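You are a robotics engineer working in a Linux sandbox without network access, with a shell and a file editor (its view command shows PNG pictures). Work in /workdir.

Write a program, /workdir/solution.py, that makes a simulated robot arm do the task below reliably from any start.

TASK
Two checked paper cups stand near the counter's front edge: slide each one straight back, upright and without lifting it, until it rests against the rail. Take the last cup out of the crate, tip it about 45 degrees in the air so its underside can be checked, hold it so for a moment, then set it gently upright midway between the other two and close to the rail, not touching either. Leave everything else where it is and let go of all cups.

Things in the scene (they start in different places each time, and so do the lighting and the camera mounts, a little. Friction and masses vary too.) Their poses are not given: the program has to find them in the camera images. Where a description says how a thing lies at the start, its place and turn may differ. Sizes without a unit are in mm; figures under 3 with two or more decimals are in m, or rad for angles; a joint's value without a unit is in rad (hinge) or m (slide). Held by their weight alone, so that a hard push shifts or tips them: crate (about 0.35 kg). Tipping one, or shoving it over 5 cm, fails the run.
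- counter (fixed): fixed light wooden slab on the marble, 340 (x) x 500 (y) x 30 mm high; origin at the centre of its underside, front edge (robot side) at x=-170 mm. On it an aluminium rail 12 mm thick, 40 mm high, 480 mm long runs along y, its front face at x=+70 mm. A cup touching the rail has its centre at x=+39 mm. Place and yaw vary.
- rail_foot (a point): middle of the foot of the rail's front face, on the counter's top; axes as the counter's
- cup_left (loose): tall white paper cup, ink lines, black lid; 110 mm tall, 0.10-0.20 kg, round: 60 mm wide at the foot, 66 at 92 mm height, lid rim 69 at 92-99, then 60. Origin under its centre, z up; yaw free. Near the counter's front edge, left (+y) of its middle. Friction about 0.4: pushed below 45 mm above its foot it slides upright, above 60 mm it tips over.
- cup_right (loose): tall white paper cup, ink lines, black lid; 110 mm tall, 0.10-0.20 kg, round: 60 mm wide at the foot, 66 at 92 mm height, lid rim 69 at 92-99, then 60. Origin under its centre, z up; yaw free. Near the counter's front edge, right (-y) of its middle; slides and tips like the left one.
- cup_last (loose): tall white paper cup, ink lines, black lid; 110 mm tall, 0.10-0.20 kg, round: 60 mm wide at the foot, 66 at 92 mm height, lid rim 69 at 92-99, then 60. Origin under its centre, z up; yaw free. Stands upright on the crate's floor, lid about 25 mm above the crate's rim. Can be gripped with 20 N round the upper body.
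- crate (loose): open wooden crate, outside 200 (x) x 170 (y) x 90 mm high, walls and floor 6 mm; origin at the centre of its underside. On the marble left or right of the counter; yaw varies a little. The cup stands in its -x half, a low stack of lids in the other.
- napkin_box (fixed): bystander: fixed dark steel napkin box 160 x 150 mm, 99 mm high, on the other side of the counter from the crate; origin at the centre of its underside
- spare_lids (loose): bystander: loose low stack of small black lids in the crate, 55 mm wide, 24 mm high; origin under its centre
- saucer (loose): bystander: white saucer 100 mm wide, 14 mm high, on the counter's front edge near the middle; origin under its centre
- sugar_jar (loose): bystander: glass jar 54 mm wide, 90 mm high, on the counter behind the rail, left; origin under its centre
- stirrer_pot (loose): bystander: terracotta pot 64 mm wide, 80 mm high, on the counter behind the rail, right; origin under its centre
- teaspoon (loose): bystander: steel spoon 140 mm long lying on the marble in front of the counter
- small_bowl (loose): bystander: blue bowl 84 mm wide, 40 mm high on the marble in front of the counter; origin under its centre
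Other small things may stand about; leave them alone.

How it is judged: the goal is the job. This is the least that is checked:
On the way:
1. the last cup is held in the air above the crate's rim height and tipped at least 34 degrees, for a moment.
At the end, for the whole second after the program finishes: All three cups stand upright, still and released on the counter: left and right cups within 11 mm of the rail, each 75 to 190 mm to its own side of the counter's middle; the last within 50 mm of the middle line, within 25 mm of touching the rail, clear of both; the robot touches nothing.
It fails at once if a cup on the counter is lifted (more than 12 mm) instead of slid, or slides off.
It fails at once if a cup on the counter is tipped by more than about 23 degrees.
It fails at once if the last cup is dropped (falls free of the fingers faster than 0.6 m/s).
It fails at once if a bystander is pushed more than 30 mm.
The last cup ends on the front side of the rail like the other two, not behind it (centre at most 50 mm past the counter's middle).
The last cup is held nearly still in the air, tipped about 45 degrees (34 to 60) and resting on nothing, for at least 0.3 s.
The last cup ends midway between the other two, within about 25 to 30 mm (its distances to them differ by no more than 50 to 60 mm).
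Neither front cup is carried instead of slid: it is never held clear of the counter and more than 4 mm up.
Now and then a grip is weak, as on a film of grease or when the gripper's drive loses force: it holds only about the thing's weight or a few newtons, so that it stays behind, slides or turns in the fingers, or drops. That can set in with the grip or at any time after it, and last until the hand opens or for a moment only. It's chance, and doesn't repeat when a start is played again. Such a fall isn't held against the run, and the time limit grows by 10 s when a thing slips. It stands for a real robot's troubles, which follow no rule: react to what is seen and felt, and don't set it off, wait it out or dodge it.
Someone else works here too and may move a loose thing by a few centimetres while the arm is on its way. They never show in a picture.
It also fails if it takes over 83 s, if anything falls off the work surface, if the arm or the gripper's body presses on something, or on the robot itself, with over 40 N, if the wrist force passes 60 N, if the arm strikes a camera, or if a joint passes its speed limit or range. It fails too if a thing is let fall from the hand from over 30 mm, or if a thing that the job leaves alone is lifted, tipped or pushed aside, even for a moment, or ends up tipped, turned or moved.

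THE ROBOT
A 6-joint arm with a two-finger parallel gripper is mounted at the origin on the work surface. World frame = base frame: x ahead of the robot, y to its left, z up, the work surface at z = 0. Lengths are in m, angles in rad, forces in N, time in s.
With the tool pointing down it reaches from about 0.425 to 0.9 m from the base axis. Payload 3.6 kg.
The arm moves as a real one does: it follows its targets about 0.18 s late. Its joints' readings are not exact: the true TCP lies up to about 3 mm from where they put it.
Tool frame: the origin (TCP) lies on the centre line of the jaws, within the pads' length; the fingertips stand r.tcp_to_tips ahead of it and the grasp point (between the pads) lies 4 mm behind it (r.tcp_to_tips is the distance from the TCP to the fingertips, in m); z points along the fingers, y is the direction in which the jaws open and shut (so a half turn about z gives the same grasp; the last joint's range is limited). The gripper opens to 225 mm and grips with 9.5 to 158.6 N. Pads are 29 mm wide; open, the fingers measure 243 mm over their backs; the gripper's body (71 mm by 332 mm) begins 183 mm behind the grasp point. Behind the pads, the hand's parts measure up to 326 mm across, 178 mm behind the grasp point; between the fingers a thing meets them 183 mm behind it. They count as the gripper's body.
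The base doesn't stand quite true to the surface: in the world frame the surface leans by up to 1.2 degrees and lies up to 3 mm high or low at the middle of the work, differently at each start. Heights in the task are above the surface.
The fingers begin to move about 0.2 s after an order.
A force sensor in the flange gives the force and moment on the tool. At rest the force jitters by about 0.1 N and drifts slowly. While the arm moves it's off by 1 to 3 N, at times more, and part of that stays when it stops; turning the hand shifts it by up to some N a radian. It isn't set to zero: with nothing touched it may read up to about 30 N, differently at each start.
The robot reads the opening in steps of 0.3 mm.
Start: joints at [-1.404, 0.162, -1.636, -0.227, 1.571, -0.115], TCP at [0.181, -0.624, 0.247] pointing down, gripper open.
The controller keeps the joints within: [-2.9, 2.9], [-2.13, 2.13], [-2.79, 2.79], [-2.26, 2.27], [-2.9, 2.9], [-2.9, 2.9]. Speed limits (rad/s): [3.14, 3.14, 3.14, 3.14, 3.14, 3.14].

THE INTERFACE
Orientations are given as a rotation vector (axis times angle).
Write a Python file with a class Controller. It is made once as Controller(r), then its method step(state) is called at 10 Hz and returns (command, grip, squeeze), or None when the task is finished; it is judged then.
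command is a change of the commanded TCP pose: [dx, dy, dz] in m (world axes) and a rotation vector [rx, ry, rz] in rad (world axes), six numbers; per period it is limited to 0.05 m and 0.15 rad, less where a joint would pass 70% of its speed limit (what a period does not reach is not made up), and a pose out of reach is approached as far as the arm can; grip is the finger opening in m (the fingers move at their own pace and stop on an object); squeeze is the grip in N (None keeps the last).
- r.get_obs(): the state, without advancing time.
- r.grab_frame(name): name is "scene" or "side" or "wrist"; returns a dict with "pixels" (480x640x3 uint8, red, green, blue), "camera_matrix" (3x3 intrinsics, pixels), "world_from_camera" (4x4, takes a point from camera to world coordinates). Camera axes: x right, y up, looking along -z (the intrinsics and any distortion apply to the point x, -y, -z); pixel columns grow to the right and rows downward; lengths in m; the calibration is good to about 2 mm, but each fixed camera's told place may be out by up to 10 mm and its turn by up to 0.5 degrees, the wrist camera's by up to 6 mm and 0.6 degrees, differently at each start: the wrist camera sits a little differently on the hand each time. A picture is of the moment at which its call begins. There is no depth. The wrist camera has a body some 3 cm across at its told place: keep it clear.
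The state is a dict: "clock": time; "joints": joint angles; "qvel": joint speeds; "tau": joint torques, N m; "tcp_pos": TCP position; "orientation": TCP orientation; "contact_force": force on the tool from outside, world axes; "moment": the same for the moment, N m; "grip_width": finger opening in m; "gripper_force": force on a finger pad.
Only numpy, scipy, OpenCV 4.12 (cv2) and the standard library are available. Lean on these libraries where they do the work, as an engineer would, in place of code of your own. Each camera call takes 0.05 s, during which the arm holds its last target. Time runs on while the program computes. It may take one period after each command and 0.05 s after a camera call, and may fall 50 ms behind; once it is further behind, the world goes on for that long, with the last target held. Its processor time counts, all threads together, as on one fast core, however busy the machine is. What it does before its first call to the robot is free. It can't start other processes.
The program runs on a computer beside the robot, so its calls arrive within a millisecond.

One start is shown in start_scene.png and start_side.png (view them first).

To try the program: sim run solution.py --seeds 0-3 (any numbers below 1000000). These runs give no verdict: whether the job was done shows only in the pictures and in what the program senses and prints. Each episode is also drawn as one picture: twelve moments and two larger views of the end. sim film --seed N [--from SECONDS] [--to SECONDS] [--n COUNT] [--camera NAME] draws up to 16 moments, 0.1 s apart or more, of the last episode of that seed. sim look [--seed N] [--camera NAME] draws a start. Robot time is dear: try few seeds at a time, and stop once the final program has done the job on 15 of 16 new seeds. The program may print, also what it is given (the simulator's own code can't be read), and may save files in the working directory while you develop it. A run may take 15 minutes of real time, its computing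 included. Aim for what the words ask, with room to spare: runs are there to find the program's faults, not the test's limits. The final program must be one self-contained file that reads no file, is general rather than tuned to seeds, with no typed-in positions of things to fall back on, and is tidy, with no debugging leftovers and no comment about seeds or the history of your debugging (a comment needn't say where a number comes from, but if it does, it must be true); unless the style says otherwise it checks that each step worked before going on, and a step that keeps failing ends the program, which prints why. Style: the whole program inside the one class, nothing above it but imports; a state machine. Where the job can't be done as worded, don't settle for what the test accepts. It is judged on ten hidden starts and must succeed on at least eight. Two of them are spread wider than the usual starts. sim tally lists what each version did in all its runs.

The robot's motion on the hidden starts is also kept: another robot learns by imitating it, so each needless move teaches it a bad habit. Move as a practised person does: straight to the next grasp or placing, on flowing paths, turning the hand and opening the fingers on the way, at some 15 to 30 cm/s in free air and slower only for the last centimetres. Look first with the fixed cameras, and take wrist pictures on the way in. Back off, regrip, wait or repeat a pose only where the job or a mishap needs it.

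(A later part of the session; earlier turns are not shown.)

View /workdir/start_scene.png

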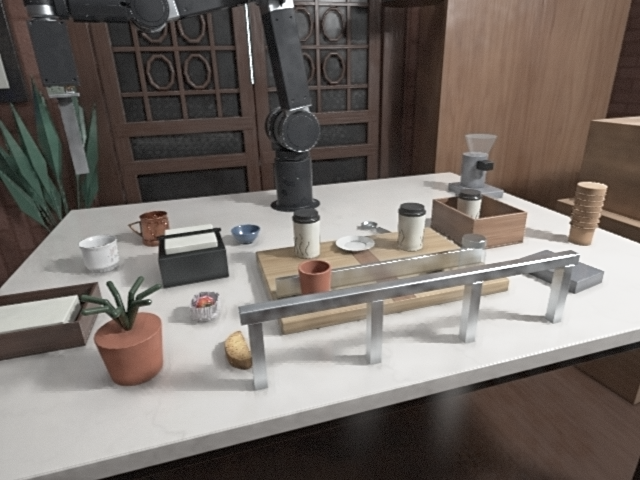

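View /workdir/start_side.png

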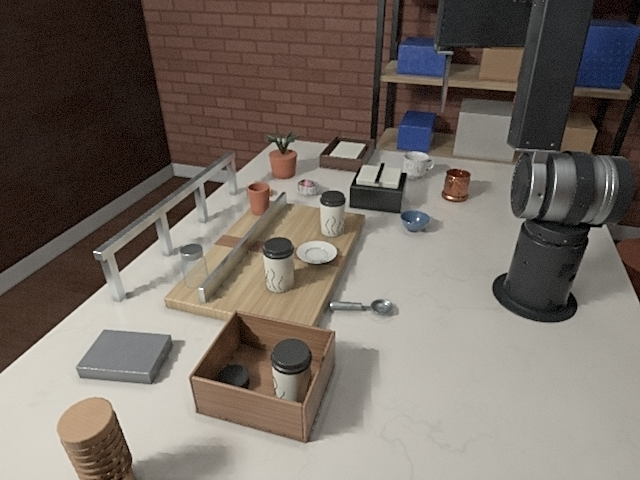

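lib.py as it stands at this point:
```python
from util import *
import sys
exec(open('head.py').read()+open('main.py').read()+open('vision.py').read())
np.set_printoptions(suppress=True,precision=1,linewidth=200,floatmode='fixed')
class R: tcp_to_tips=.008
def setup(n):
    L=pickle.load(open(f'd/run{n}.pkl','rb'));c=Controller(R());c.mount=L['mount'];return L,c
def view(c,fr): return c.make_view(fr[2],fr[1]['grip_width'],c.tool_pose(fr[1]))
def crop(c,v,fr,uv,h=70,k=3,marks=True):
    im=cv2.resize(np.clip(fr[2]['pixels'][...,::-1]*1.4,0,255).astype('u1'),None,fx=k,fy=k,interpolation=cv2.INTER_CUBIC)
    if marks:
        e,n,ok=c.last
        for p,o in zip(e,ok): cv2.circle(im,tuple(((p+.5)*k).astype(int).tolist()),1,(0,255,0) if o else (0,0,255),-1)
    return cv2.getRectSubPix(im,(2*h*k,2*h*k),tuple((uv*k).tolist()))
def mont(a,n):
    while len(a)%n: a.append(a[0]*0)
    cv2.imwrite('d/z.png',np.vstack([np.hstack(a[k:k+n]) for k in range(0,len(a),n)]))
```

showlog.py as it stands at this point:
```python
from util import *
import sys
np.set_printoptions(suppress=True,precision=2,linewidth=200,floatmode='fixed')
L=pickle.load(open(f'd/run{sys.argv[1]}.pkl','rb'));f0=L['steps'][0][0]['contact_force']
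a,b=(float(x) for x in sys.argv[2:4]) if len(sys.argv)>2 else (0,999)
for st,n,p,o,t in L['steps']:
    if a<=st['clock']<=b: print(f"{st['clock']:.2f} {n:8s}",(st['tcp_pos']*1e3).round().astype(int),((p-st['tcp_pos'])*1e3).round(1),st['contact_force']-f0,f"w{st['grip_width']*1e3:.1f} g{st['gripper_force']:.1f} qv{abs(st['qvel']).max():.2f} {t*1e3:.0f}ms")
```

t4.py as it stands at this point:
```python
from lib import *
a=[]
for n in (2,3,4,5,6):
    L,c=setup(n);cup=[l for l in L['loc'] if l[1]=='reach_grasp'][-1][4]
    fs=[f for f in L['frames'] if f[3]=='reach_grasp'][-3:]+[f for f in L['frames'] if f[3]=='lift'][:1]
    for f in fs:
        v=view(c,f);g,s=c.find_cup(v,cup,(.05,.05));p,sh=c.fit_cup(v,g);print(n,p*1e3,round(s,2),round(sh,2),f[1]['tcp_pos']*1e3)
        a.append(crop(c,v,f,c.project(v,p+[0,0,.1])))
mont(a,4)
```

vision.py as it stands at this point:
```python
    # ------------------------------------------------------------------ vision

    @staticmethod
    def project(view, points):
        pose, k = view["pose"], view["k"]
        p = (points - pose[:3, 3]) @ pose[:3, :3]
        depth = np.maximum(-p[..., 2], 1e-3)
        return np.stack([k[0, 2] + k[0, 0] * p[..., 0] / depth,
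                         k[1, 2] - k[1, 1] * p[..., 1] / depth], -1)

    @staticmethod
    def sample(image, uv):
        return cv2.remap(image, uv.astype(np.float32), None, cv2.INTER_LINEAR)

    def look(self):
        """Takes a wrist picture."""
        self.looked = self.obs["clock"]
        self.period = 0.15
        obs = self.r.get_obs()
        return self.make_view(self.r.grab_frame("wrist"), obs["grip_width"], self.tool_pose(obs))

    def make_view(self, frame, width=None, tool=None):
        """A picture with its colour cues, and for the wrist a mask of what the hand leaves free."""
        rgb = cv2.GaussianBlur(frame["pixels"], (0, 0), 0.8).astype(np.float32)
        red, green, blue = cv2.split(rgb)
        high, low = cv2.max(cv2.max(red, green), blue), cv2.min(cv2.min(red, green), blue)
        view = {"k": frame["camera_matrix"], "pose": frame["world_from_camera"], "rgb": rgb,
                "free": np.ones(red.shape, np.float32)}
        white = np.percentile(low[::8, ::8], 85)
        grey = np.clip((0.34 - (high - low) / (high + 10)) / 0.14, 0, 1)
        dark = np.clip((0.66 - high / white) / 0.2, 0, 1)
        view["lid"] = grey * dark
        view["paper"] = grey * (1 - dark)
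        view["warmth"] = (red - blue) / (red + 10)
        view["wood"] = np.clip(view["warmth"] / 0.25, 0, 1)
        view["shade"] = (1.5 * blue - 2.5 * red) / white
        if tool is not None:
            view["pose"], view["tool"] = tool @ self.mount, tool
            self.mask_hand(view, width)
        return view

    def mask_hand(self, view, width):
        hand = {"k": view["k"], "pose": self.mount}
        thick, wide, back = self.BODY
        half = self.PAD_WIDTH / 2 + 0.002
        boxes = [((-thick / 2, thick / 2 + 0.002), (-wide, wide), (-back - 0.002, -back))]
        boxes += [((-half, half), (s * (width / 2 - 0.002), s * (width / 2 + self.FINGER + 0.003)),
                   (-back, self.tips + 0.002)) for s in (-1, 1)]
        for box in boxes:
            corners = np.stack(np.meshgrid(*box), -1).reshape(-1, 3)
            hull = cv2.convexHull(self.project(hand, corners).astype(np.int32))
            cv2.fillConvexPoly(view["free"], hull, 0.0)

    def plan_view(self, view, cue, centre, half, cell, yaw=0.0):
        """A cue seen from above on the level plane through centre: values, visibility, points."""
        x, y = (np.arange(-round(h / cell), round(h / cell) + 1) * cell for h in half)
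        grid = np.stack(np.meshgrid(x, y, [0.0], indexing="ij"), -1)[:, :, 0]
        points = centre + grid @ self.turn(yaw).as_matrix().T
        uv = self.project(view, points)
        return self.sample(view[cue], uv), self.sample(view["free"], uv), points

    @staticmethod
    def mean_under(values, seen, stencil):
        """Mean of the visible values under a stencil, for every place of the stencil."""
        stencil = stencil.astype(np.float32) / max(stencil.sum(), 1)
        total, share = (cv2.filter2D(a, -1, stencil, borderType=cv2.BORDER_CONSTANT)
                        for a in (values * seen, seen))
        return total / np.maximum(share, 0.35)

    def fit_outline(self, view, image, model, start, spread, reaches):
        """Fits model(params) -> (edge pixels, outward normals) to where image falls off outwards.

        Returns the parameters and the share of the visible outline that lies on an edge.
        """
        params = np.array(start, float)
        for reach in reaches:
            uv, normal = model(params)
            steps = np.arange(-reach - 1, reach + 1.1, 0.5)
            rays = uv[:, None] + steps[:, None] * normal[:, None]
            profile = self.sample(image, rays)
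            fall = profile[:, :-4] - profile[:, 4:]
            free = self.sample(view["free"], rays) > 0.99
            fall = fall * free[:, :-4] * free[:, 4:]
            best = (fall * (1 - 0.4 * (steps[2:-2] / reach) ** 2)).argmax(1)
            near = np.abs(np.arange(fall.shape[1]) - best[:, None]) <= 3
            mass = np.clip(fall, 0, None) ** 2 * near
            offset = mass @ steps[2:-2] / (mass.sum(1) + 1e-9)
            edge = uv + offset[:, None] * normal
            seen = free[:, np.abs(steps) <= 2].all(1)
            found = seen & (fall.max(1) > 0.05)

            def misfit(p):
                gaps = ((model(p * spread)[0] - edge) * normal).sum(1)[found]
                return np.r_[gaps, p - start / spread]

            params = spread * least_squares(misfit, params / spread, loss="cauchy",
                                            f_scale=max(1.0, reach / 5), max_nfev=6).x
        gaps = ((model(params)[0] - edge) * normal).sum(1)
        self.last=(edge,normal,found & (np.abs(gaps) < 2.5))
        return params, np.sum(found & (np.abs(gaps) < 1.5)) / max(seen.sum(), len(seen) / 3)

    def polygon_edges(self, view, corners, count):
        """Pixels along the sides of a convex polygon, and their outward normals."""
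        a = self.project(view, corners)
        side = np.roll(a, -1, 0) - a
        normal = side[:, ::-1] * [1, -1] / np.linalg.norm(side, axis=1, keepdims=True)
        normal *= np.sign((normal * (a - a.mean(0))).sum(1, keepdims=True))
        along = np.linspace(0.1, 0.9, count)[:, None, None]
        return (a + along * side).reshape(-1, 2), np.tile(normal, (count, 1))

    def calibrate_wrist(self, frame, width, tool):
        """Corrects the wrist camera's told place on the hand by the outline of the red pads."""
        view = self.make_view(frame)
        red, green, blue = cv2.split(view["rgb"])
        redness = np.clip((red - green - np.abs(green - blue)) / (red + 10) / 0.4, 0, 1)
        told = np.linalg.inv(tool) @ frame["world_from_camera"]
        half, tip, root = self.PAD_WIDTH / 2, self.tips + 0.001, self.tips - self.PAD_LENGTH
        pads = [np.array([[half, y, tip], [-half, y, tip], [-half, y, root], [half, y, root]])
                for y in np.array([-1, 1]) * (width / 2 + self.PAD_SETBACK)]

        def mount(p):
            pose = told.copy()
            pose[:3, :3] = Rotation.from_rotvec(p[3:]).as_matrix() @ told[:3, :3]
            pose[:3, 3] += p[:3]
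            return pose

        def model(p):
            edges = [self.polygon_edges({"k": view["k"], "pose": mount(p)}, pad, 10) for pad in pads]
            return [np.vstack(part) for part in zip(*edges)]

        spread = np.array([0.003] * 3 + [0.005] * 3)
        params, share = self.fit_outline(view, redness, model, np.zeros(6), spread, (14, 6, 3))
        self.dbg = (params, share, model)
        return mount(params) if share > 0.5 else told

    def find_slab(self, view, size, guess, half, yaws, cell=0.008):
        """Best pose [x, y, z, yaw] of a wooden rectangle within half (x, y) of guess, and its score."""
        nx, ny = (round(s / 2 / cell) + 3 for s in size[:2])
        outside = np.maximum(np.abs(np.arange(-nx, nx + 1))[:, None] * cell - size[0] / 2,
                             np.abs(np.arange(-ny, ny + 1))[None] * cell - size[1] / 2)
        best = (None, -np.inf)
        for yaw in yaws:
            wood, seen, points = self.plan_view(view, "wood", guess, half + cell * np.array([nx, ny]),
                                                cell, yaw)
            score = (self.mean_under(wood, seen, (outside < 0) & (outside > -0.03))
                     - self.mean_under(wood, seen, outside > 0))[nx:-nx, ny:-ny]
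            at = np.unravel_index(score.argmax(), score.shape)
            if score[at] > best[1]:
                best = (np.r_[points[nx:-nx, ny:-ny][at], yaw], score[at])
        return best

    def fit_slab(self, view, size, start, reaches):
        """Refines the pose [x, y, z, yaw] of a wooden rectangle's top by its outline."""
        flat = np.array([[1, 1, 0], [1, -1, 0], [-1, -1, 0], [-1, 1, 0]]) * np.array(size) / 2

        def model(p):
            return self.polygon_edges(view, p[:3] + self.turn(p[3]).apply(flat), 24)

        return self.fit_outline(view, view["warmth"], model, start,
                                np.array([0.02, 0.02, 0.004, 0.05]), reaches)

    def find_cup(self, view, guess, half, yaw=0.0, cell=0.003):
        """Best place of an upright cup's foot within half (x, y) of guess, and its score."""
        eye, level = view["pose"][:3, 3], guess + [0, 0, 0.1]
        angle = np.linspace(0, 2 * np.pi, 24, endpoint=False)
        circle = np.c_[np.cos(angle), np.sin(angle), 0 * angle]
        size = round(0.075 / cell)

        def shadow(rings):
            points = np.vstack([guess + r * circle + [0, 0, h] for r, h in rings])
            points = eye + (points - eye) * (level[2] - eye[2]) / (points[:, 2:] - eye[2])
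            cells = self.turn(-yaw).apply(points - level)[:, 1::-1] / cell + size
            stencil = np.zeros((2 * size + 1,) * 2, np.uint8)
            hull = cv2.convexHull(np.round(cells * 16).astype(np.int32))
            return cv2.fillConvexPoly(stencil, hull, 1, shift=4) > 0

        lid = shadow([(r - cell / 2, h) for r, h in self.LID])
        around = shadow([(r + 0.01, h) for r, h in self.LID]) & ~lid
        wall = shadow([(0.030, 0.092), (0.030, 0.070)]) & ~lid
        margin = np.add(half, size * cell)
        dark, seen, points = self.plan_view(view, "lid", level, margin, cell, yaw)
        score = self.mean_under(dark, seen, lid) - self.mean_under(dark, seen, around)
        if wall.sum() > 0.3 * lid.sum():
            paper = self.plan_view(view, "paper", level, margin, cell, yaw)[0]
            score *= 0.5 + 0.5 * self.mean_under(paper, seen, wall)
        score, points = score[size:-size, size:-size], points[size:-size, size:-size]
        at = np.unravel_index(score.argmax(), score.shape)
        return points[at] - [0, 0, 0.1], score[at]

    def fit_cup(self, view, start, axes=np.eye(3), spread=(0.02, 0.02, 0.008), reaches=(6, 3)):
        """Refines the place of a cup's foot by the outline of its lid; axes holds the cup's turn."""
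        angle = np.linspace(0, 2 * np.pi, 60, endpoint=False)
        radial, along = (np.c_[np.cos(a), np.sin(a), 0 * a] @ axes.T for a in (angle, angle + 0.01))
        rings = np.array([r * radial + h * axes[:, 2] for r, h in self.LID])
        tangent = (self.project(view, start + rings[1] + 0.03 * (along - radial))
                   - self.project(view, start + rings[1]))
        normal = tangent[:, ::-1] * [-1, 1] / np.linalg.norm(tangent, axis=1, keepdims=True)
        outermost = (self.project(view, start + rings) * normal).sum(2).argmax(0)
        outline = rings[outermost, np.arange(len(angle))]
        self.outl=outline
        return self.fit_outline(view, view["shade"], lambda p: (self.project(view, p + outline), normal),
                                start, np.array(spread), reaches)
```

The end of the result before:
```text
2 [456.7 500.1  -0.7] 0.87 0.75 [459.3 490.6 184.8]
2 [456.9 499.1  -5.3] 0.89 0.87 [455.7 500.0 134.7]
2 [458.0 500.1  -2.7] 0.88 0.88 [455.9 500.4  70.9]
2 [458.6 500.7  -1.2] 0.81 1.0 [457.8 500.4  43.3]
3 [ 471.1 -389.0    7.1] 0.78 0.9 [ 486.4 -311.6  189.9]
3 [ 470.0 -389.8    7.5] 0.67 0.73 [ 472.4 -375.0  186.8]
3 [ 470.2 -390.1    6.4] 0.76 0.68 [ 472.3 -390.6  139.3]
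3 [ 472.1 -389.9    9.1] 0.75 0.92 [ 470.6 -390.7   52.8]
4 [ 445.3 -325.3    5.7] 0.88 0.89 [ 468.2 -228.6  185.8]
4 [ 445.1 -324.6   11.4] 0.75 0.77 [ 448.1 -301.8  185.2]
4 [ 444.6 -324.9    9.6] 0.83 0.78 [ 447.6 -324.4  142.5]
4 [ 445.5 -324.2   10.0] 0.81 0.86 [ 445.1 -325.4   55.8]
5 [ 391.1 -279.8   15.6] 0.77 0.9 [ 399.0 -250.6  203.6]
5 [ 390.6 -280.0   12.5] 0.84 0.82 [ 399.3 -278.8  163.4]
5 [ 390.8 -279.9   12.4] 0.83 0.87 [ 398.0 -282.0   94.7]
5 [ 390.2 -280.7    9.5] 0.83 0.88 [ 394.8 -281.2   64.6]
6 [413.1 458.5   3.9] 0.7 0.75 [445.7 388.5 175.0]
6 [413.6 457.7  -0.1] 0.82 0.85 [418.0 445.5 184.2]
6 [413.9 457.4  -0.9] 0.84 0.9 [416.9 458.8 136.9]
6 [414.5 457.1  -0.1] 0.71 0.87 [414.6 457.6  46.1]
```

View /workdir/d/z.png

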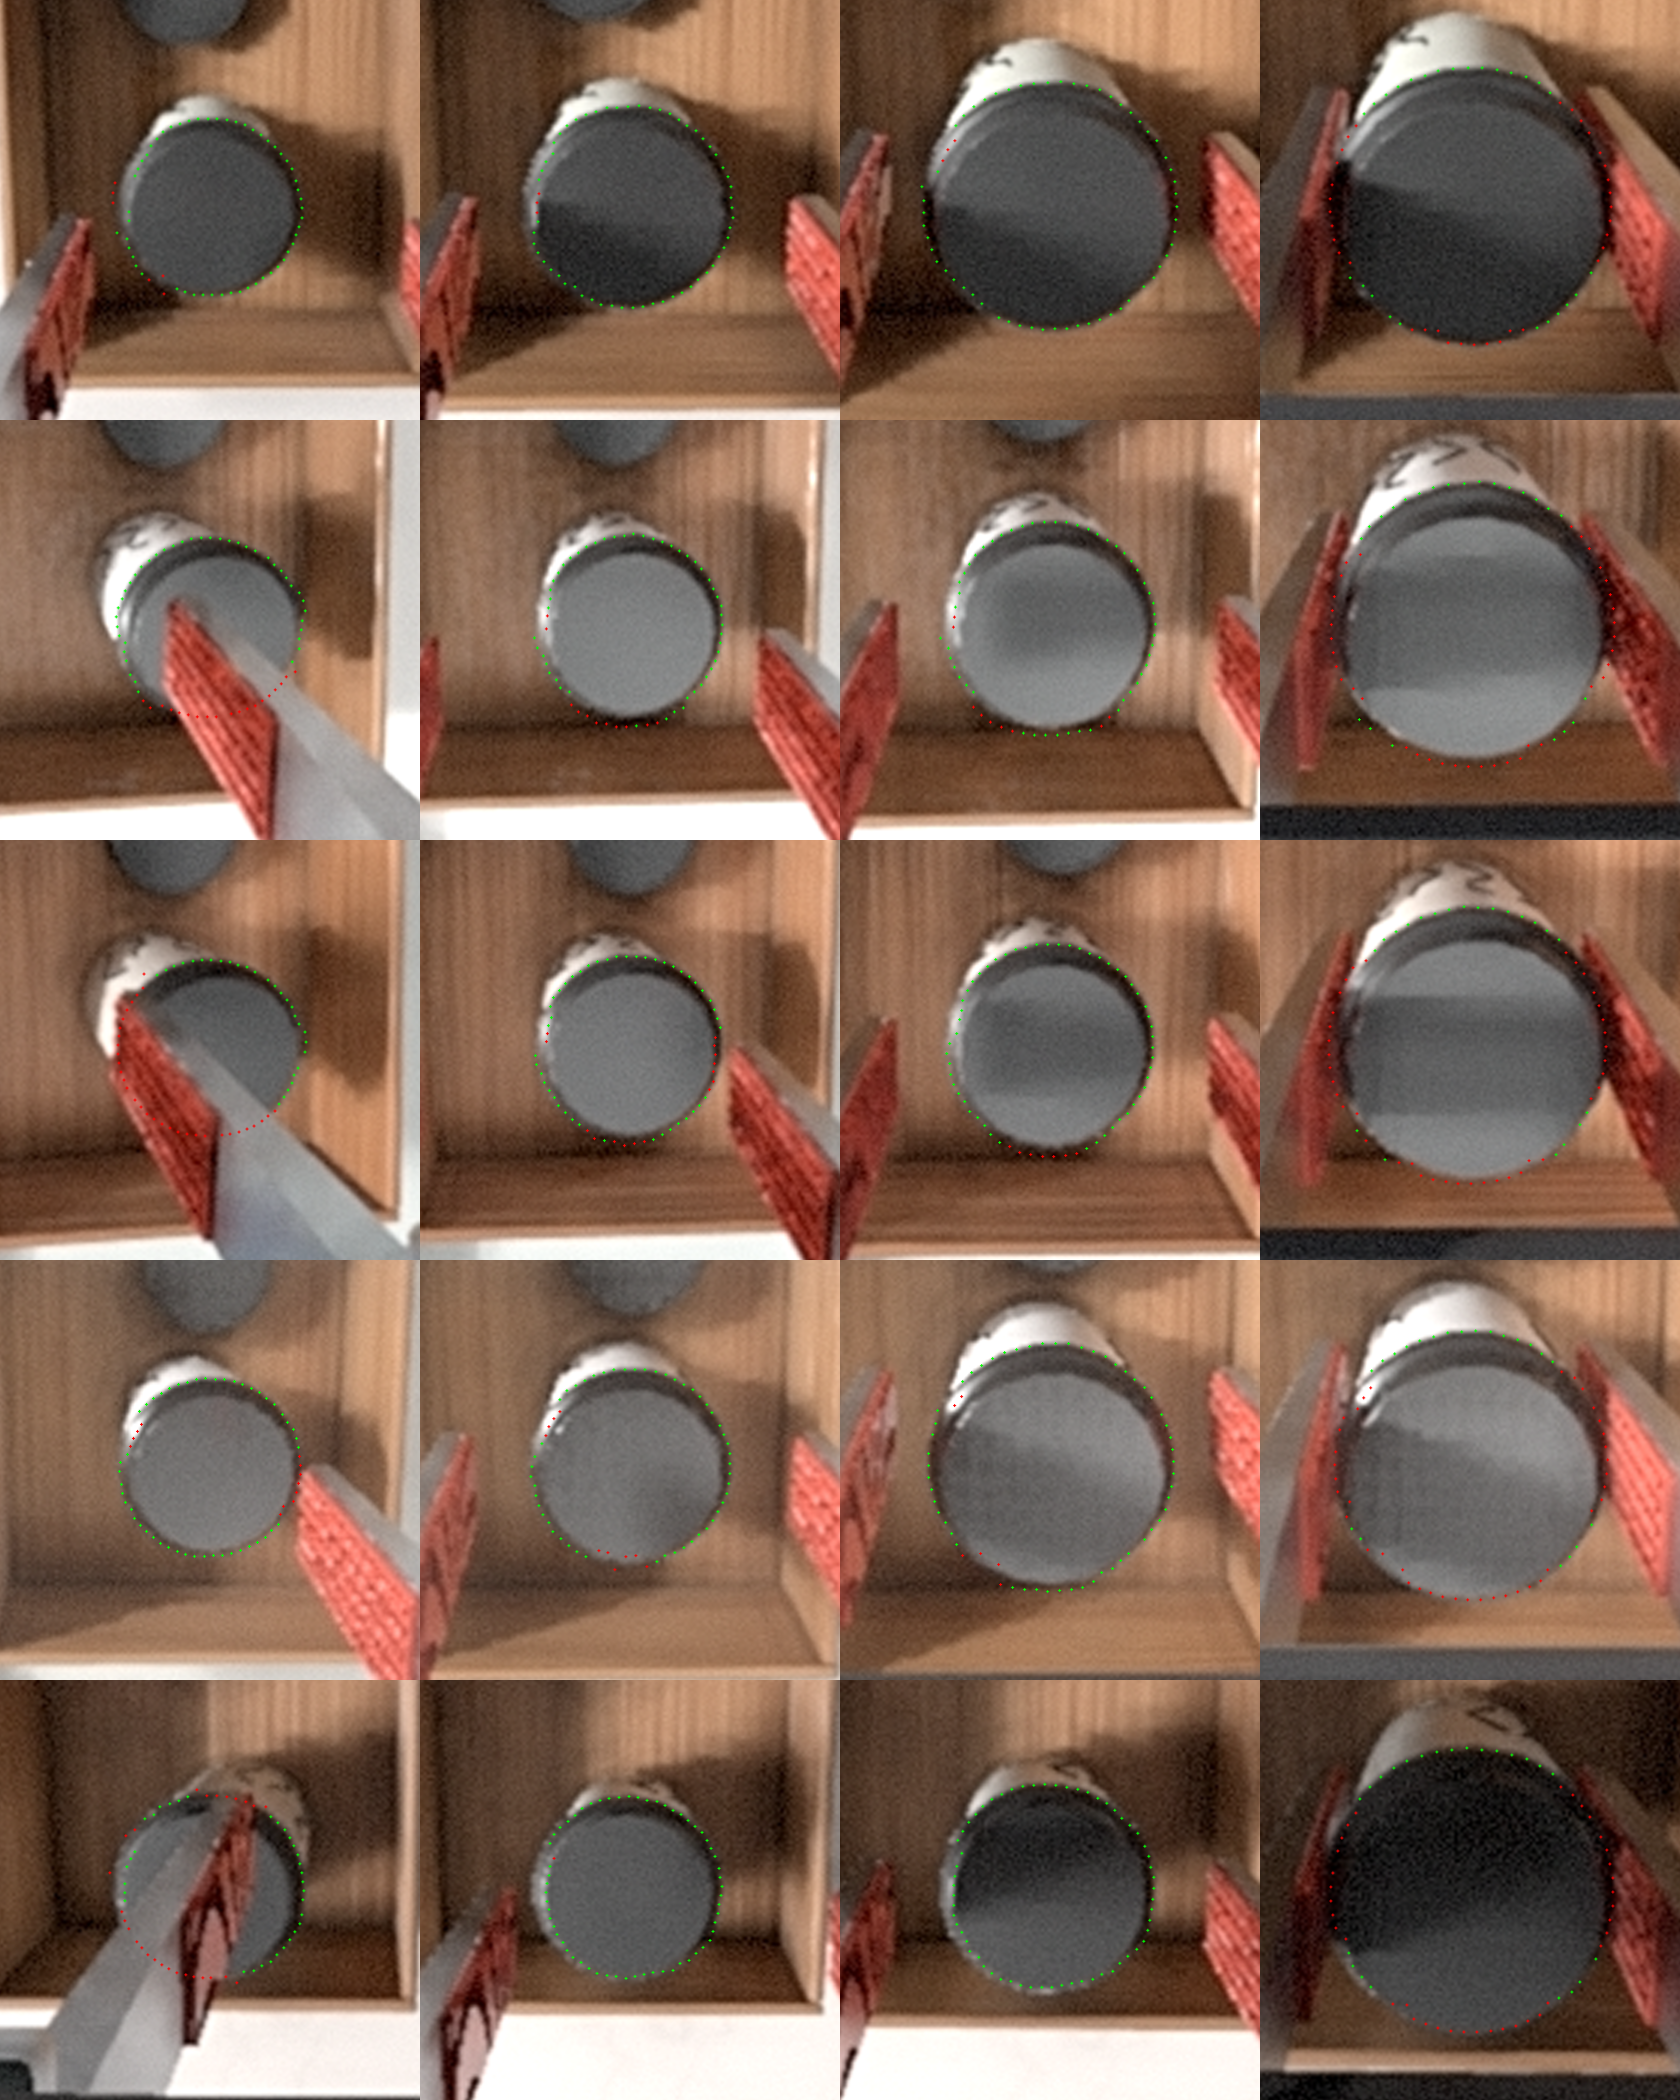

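```bash
cd /workdir; python3 -c "
from lib import *
L,c=setup(6)
a=cv2.imread('pics/film_30_8.png');b=cv2.imread('pics/part_0_8.png')
r=lambda x:cv2.resize(x,(600,600),interpolation=cv2.INTER_CUBIC)
f=[f for f in L['frames'] if f[3]=='lower'][-1];g=[f for f in L['frames'] if f[3]=='lift'][-1]
mont([r(a[840:1040,215:415]),r(a[830:950,780:900]),r(f[2]['pixels'][176:389,229:442,::-1]),r(b[82:182,708:808]),r(b[82:182,1008:1108]),r(g[2]['pixels'][176:389,229:442,::-1])],3)
"; python3 showlog.py 6 18.8 21.5
```

View /workdir/d/z.png

```text
18.80 lower    [580 111 144] [ 25.00 -20.50  -7.50] [ 7.52 -0.60 -1.49] w66.5 g20.0 qv0.76 0ms
18.90 lower    [589 103 141] [ 21.50 -16.70  -5.70] [ 7.53  0.31 -2.29] w66.5 g20.0 qv0.88 0ms
19.00 lower    [598  95 138] [ 16.40 -12.40  -4.30] [ 6.90  0.92 -0.02] w66.5 g20.0 qv0.72 0ms
19.10 lower    [605  89 136] [ 18.10  -9.40 -16.10] [6.46 0.18 0.09] w66.5 g20.0 qv0.55 27ms
19.25 lower    [612  84 133] [ 14.80  -5.00 -20.50] [5.74 1.64 0.95] w66.5 g20.0 qv0.29 0ms
19.35 lower    [618  81 127] [  9.70  -2.50 -21.80] [ 8.19 -0.05  0.26] w66.5 g20.0 qv0.25 0ms
19.45 lower    [623  79 118] [  5.80  -1.00 -21.20] [7.67 1.23 0.18] w66.5 g20.0 qv0.21 0ms
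19.55 lower    [627  79 112] [  2.30  -0.60 -26.70] [ 7.66  0.24 -2.28] w66.5 g20.0 qv0.23 28ms
19.70 lower    [632  78 104] [ -2.00  -0.30 -24.90] [6.99 2.06 1.69] w66.5 g20.0 qv0.20 0ms
19.80 lower    [632  78  94] [ -1.30  -0.10 -18.40] [ 7.29  0.72 -0.65] w66.5 g20.0 qv0.24 0ms
19.90 set_down [631  78  86] [ -0.60   0.10 -10.60] [ 6.60  0.55 -0.49] w66.5 g20.0 qv0.18 0ms
20.00 set_down [631  78  80] [-0.40  0.20 -6.10] [ 7.19  0.69 -1.52] w66.5 g20.0 qv0.11 0ms
20.10 set_down [631  78  77] [-0.30  0.20 -4.30] [ 7.20  0.52 -0.52] w66.5 g20.0 qv0.06 0ms
20.20 set_down [631  78  76] [-0.30  0.30 -3.70] [ 6.97  0.12 -0.70] w66.5 g20.0 qv0.04 0ms
20.30 set_down [631  78  74] [-0.30  0.30 -3.50] [ 7.16 -0.05 -0.23] w66.5 g20.0 qv0.03 0ms
20.40 set_down [631  78  73] [-0.20  0.30 -3.40] [ 7.02 -0.36 -0.39] w66.5 g20.0 qv0.03 0ms
20.50 set_down [631  78  72] [-0.20  0.30 -3.30] [ 6.67  0.40 -0.42] w66.5 g20.0 qv0.03 0ms
20.60 set_down [631  78  71] [-0.10  0.30 -3.30] [ 7.32  0.18 -0.60] w66.5 g20.0 qv0.03 0ms
20.70 set_down [631  78  70] [-0.10  0.30 -3.30] [ 7.17  0.39 -0.71] w66.5 g20.0 qv0.03 0ms
20.80 set_down [631  78  69] [-0.10  0.30 -3.20] [6.14 0.15 2.82] w66.5 g20.0 qv0.04 0ms
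20.90 release  [632  77  69] [0.00 0.00 1.00] [ 4.54 -0.63 11.92] w66.5 g20.0 qv0.04 1ms
21.00 release  [632  77  69] [-0.60  0.00  1.10] [ 6.52 -0.93 11.20] w66.5 g20.0 qv0.00 0ms
21.10 release  [632  78  69] [-0.60 -0.00  1.00] [ 6.67 -0.83 10.90] w66.5 g20.0 qv0.00 0ms
21.20 release  [631  77  69] [0.20 0.00 1.60] [ 7.84 -0.15  1.46] w75.1 g0.0 qv0.05 0ms
21.30 withdraw [630  77  67] [1.90 0.10 8.60] [7.18 0.62 0.32] w87.5 g0.0 qv0.03 0ms
21.40 withdraw [629  77  67] [ 3.00  0.10 21.40] [ 6.46  0.19 -0.12] w91.4 g0.0 qv0.07 0ms
21.50 withdraw [628  77  69] [ 3.20  0.10 36.60] [ 6.74 -0.60 -2.88] w92.0 g0.0 qv0.19 0ms
```

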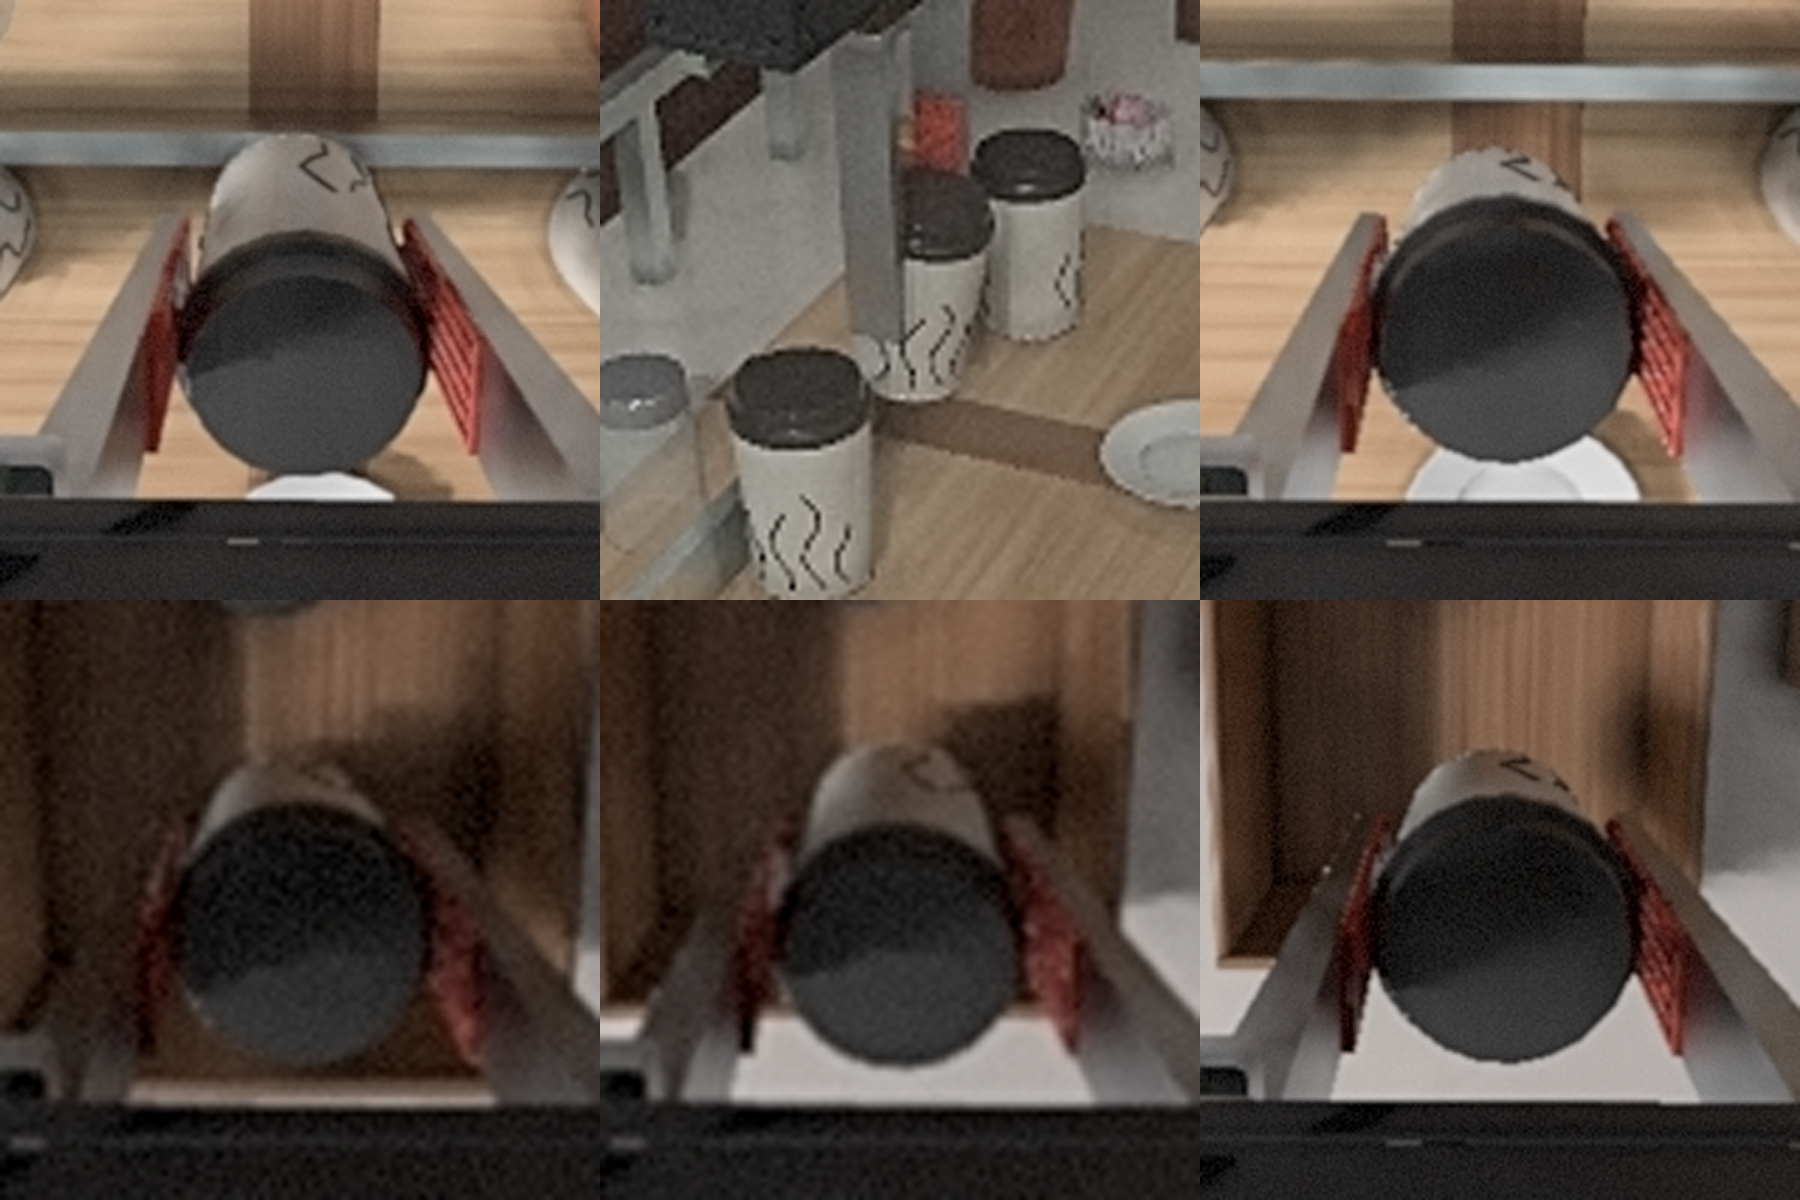

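```bash
cd /workdir; python3 - <<'E'
v=open('vision.py').read()
def rep(a,b):
    global v
    assert a in v,a
    v=v.replace(a,b)
rep('''        """Fits model(params) -> (edge pixels, outward normals) to where image falls off outwards.
''','''        """Fits model(params) -> (edge pixels, outward normals) to the edges of an image.

        In a one-channel image an edge is a fall outwards; in a colour image, any change.''')
rep('''            fall = profile[:, :-4] - profile[:, 4:]
''','''            fall = profile[:, :-4] - profile[:, 4:]
            fall = np.linalg.norm(fall, axis=2) if fall.ndim == 3 else fall
''')
rep('''        view["shade"] =''','''        view["colour"] = frame["pixels"].astype(np.float32) / np.float32(white)
        view["shade"] =''')
a=v.index('    def fit_cup')
v=v[:a]+'''    def fit_cup(self, view, start, axes=np.eye(3), spread=(0.02, 0.02, 0.008)):
        """Refines the place of a cup's foot by the outline of its lid; axes holds the cup's turn."""
        angle = np.linspace(0, 2 * np.pi, 60, endpoint=False)
        radial, along = (np.c_[np.cos(a), np.sin(a), 0 * a] @ axes.T for a in (angle, angle + 0.01))
        rings = np.array([r * radial + h * axes[:, 2] for r, h in self.LID])
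        tangent = (self.project(view, start + rings[1] + 0.03 * (along - radial))
                   - self.project(view, start + rings[1]))
        normal = tangent[:, ::-1] * [-1, 1] / np.linalg.norm(tangent, axis=1, keepdims=True)
        outermost = (self.project(view, start + rings) * normal).sum(2).argmax(0)
        outline = rings[outermost, np.arange(len(angle))]

        def model(p):
            return self.project(view, p + outline), normal

        place, share = self.fit_outline(view, view["shade"], model, start, np.array(spread), (6, 3))
        return self.fit_outline(view, view["colour"], model, place, np.array(spread), (2,))[0], share

    def fit_pitch(self, view, rim, pitch):
        """How far the held cup has turned about the jaws' axis, from the outline of its foot."""
        hand = {"k": view["k"], "pose": self.mount}
        pitches = pitch + np.radians(np.arange(-24, 24.1, 0.75))
        angle = np.radians(np.linspace(-42, 42, 21))
        down = np.c_[np.sin(pitches), 0 * pitches, np.cos(pitches)][:, None]
        ahead = np.c_[np.cos(pitches), 0 * pitches, -np.sin(pitches)][:, None]
        radial = np.cos(angle)[:, None] * ahead + np.sin(angle)[:, None] * [0, 1, 0]
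        inside, outside = (self.project(hand, rim + self.RIM_HEIGHT * down + r * radial)
                           for r in (self.FOOT - 0.0015, self.FOOT + 0.0015))
        contrast = np.linalg.norm(self.sample(view["colour"], inside)
                                  - self.sample(view["colour"], outside), axis=2)
        clear = self.project(hand, rim + 0.037 * ahead)[:, 0, 1] > inside[:, len(angle) // 2, 1]
        score = np.percentile(contrast, 35, axis=1) * clear
        self.pscore = score.max(), np.sort(score)[-8]
        return pitches[score.argmax()] if score.max() > 0.08 else pitch
'''
open('vision.py','w').write(v)
h=open('head.py').read()
h=h.replace("    LID = (","    FOOT = 0.029                    # radius of a cup's foot, as seen\n    RIM_HEIGHT = 0.096\n    LID = (")
open('head.py','w').write(h)
E
python3 t4.py; cat > t5.py <<'E'
from lib import *
for n in (0,2,3,4,5,6):
    L,c=setup(n);out=[];held=np.array([0,0,.045 if n else .04])
    for f in L['frames']:
        if f[0]=='wrist' and f[3] in ('lift','tip','show','lower','tilt','untilt'):
            v=view(c,f);o,A=v['tool'][:3,3],v['tool'][:3,:3]
            p,sh=c.fit_cup(v,o+A@held,A*[1,-1,-1]);held=(p-o)@A
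            ph=c.fit_pitch(v,held-[0,0,.096],0.)
            print(n,f[3],held*1e3,round(sh,2),round(np.degrees(ph),1),'%.2f %.2f'%c.pscore)
E
python3 t5.py
```

```text
2 [457.1 500.5   0.3] 0.87 0.75 [459.3 490.6 184.8]
2 [457.6 499.9  -2.8] 0.89 0.87 [455.7 500.0 134.7]
2 [458.3 500.4  -1.8] 0.88 0.88 [455.9 500.4  70.9]
2 [458.7 500.8  -0.9] 0.81 1.0 [457.8 500.4  43.3]
3 [ 470.6 -388.9    4.8] 0.78 0.9 [ 486.4 -311.6  189.9]
3 [ 470.1 -389.6    5.7] 0.67 0.73 [ 472.4 -375.0  186.8]
3 [ 470.6 -389.7    5.6] 0.76 0.68 [ 472.3 -390.6  139.3]
3 [ 471.7 -390.2    5.9] 0.75 0.92 [ 470.6 -390.7   52.8]
4 [ 445.3 -324.8    5.9] 0.88 0.89 [ 468.2 -228.6  185.8]
4 [ 444.7 -325.1    6.6] 0.75 0.77 [ 448.1 -301.8  185.2]
4 [ 444.8 -324.8    8.4] 0.83 0.78 [ 447.6 -324.4  142.5]
4 [ 445.0 -324.4    7.7] 0.81 0.86 [ 445.1 -325.4   55.8]
5 [ 390.8 -280.1   11.3] 0.77 0.9 [ 399.0 -250.6  203.6]
5 [ 390.6 -280.2   10.8] 0.84 0.82 [ 399.3 -278.8  163.4]
5 [ 390.5 -280.1   10.3] 0.83 0.87 [ 398.0 -282.0   94.7]
5 [ 390.5 -280.4   10.9] 0.83 0.88 [ 394.8 -281.2   64.6]
6 [413.8 458.6   6.5] 0.7 0.75 [445.7 388.5 175.0]
6 [414.6 458.6   4.5] 0.82 0.85 [418.0 445.5 184.2]
6 [414.6 458.2   1.9] 0.84 0.9 [416.9 458.8 136.9]
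6 [415.0 457.3   2.8] 0.71 0.87 [414.6 457.6  46.1]
0 lift [ 6.6 -0.3 35.6] 0.88 0.8 0.24 0.09
0 lift [ 8.2  0.0 39.7] 0.96 1.5 0.30 0.09
0 lift [ 8.2 -0.1 39.6] 1.0 0.8 0.33 0.09
0 tilt [ 8.1 -0.2 40.2] 1.0 0.8 0.27 0.08
0 tilt [ 8.2 -0.2 39.6] 1.0 0.0 0.20 0.05
0 tilt [ 7.8 -0.3 40.3] 1.0 0.8 0.65 0.11
0 tilt [ 7.7 -0.3 40.2] 1.0 7.5 0.53 0.12
0 tilt [ 7.7 -0.2 40.6] 1.0 0.8 0.95 0.06
0 untilt [ 7.6 -0.1 40.9] 1.0 1.5 0.52 0.04
0 untilt [ 7.8 -0.1 40.7] 1.0 1.5 0.28 0.12
0 untilt [ 7.9 -0.2 40.6] 1.0 0.8 0.49 0.06
2 lift [ 1.1 -0.6 43.7] 1.0 0.8 0.22 0.07
2 lift [ 1.0 -0.4 44.3] 1.0 0.8 0.30 0.08
2 tip [ 0.8 -0.4 44.8] 1.0 0.0 0.28 0.08
2 tip [ 0.7 -0.4 44.8] 1.0 0.0 0.15 0.04
2 tip [ 0.7 -0.5 44.1] 1.0 0.8 0.36 0.05
2 tip [ 0.4 -0.4 45.3] 1.0 0.0 0.68 0.06
2 tip [ 0.5 -0.4 45.0] 1.0 0.8 0.38 0.06
2 show [ 0.5 -0.3 45.0] 1.0 0.0 0.33 0.05
2 show [ 0.4 -0.2 45.2] 1.0 0.0 0.32 0.06
2 lower [ 0.6 -0.3 44.7] 1.0 0.0 0.28 0.05
2 lower [ 0.6 -0.3 44.9] 1.0 0.0 0.24 0.10
2 lower [ 0.7 -0.4 44.9] 1.0 0.8 0.65 0.04
2 lower [ 0.8 -0.4 44.6] 1.0 0.8 0.53 0.15
3 lift [ 0.8 -0.5 47.9] 0.92 -3.0 0.25 0.07
3 lift [ 0.9 -1.0 47.1] 0.96 -3.0 0.20 0.06
3 lift [ 0.9 -0.5 48.3] 0.92 0.0 0.27 0.06
3 lift [ 0.4 -0.3 50.4] 0.96 -3.7 0.22 0.06
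3 tip [ 0.2 -0.2 51.6] 1.0 -3.7 0.18 0.07
3 tip [ 0.1 -0.4 51.9] 1.0 0.0 0.19 0.07
3 tip [ 0.2  0.1 51.1] 0.96 -3.7 0.19 0.07
3 tip [-0.4  0.2 52.2] 0.93 0.0 0.20 0.06
3 tip [-0.8  0.1 53.6] 1.0 -3.0 0.20 0.05
3 tip [-0.6 -0.0 53.2] 1.0 -0.8 0.26 0.08
3 tip [-0.6 -0.1 53.1] 1.0 0.0 0.40 0.09
3 tip [-0.6 -0.1 53.1] 1.0 0.0 0.31 0.09
3 show [-0.6 -0.1 53.0] 1.0 0.0 0.34 0.09
3 show [-0.5 -0.1 52.9] 1.0 0.0 0.32 0.10
3 show [-0.5 -0.1 52.9] 1.0 0.0 0.31 0.10
3 show [-0.6 -0.1 53.0] 1.0 0.0 0.30 0.09
3 lower [-0.5 -0.1 52.7] 1.0 0.0 0.29 0.10
3 lower [-0.4 -0.1 52.9] 1.0 -0.8 0.23 0.09
3 lower [-0.6  0.0 53.3] 1.0 -0.8 0.25 0.10
3 lower [-0.4 -0.1 52.9] 1.0 0.0 0.31 0.09
3 lower [-0.2 -0.1 52.6] 1.0 21.8 0.20 0.10
3 lower [-0.3 -0.3 52.4] 0.96 0.8 0.27 0.11
3 lower [-0.4 -0.2 52.7] 1.0 1.5 0.27 0.16
4 lift [ 0.2 -0.8 47.8] 0.92 -3.0 0.18 0.06
4 lift [ 0.2 -0.8 48.2] 0.92 -3.0 0.17 0.07
4 lift [ 0.1 -0.9 48.5] 1.0 -0.8 0.21 0.06
4 lift [ 0.2 -0.7 47.6] 1.0 -0.8 0.22 0.06
4 tip [-0.1 -0.6 49.4] 1.0 -0.8 0.18 0.06
4 tip [-0.7 -0.3 50.8] 1.0 0.0 0.16 0.07
4 tip [-0.8 -0.1 50.5] 1.0 0.0 0.18 0.13
4 tip [-1.0 -0.2 51.2] 1.0 -2.2 0.16 0.10
4 tip [-0.9 -0.3 51.0] 1.0 0.0 0.31 0.08
4 tip [-0.8 -0.3 51.0] 1.0 0.0 0.35 0.09
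4 show [-0.8 -0.3 50.7] 1.0 0.0 0.30 0.10
4 show [-0.8 -0.3 50.7] 1.0 0.0 0.31 0.10
4 show [-0.8 -0.3 50.8] 1.0 0.0 0.33 0.08
4 show [-0.8 -0.3 50.8] 1.0 -0.8 0.30 0.10
4 lower [-0.8 -0.3 50.6] 1.0 -0.8 0.33 0.08
4 lower [-0.9 -0.3 51.1] 1.0 -0.8 0.29 0.07
4 lower [-1.1 -0.2 51.5] 1.0 -0.8 0.38 0.06
4 lower [-1.0 -0.3 51.4] 1.0 -0.8 0.34 0.07
4 lower [-0.6 -0.3 50.6] 1.0 -0.8 0.22 0.08
4 lower [-0.6 -0.4 50.6] 1.0 16.5 0.24 0.09
4 lower [-0.6 -0.3 50.2] 1.0 0.0 0.28 0.15
4 lower [-0.6 -0.4 50.4] 1.0 0.0 0.49 0.12
5 lift [-3.9 -0.8 50.5] 0.77 -0.8 0.30 0.09
5 lift [-4.7 -0.4 53.7] 0.88 -0.8 0.30 0.08
5 lift [-4.6 -0.6 53.4] 0.91 0.0 0.75 0.05
5 lift [-4.8 -0.2 54.6] 0.96 0.0 0.46 0.05
5 tip [-5.0 -0.4 55.2] 0.96 0.0 0.59 0.04
5 tip [-4.8 -0.2 54.7] 1.0 0.0 0.52 0.04
5 tip [-5.2 -0.3 55.9] 1.0 0.0 0.40 0.05
5 tip [-5.1 -0.3 55.6] 1.0 0.0 0.37 0.06
5 show [-5.1 -0.2 55.4] 1.0 0.0 0.44 0.05
5 show [-5.1 -0.2 55.5] 1.0 0.0 0.45 0.06
5 lower [-5.2 -0.2 55.6] 1.0 0.0 0.45 0.05
5 lower [-5.1 -0.2 55.5] 1.0 0.0 0.36 0.08
5 lower [-5.1 -0.3 55.7] 0.96 0.0 0.27 0.04
5 lower [-5.3 -0.2 56.0] 0.96 0.0 0.44 0.11
5 lower [-5.6 -0.2 56.6] 0.96 0.0 0.48 0.11
6 lift [ 0.4  0.1 43.4] 0.96 3.0 0.10 0.06
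6 lift [ 0.9 -0.3 41.1] 0.87 -0.8 0.11 0.06
6 lift [ 0.6  0.2 42.7] 0.96 0.0 0.16 0.03
6 lift [ 0.8 -0.0 41.9] 1.0 -0.8 0.21 0.05
6 tip [ 0.9 -0.0 41.8] 1.0 -0.8 0.17 0.04
6 tip [ 0.4  0.3 43.4] 1.0 0.0 0.26 0.07
6 tip [ 0.1  0.2 43.7] 1.0 0.0 0.38 0.11
6 tip [-0.1  0.4 43.9] 1.0 0.0 0.44 0.14
6 show [-0.3  0.4 44.7] 0.96 0.0 0.51 0.16
6 show [-0.2  0.4 44.3] 0.96 0.0 0.52 0.17
6 lower [-0.3  0.5 45.0] 0.96 0.0 0.59 0.18
6 lower [ 0.3  0.2 43.0] 1.0 -0.8 0.23 0.11
6 lower [ 0.7 -0.0 42.2] 1.0 18.0 0.13 0.09
6 lower [ 0.8 -0.0 41.4] 1.0 -0.8 0.28 0.10
```

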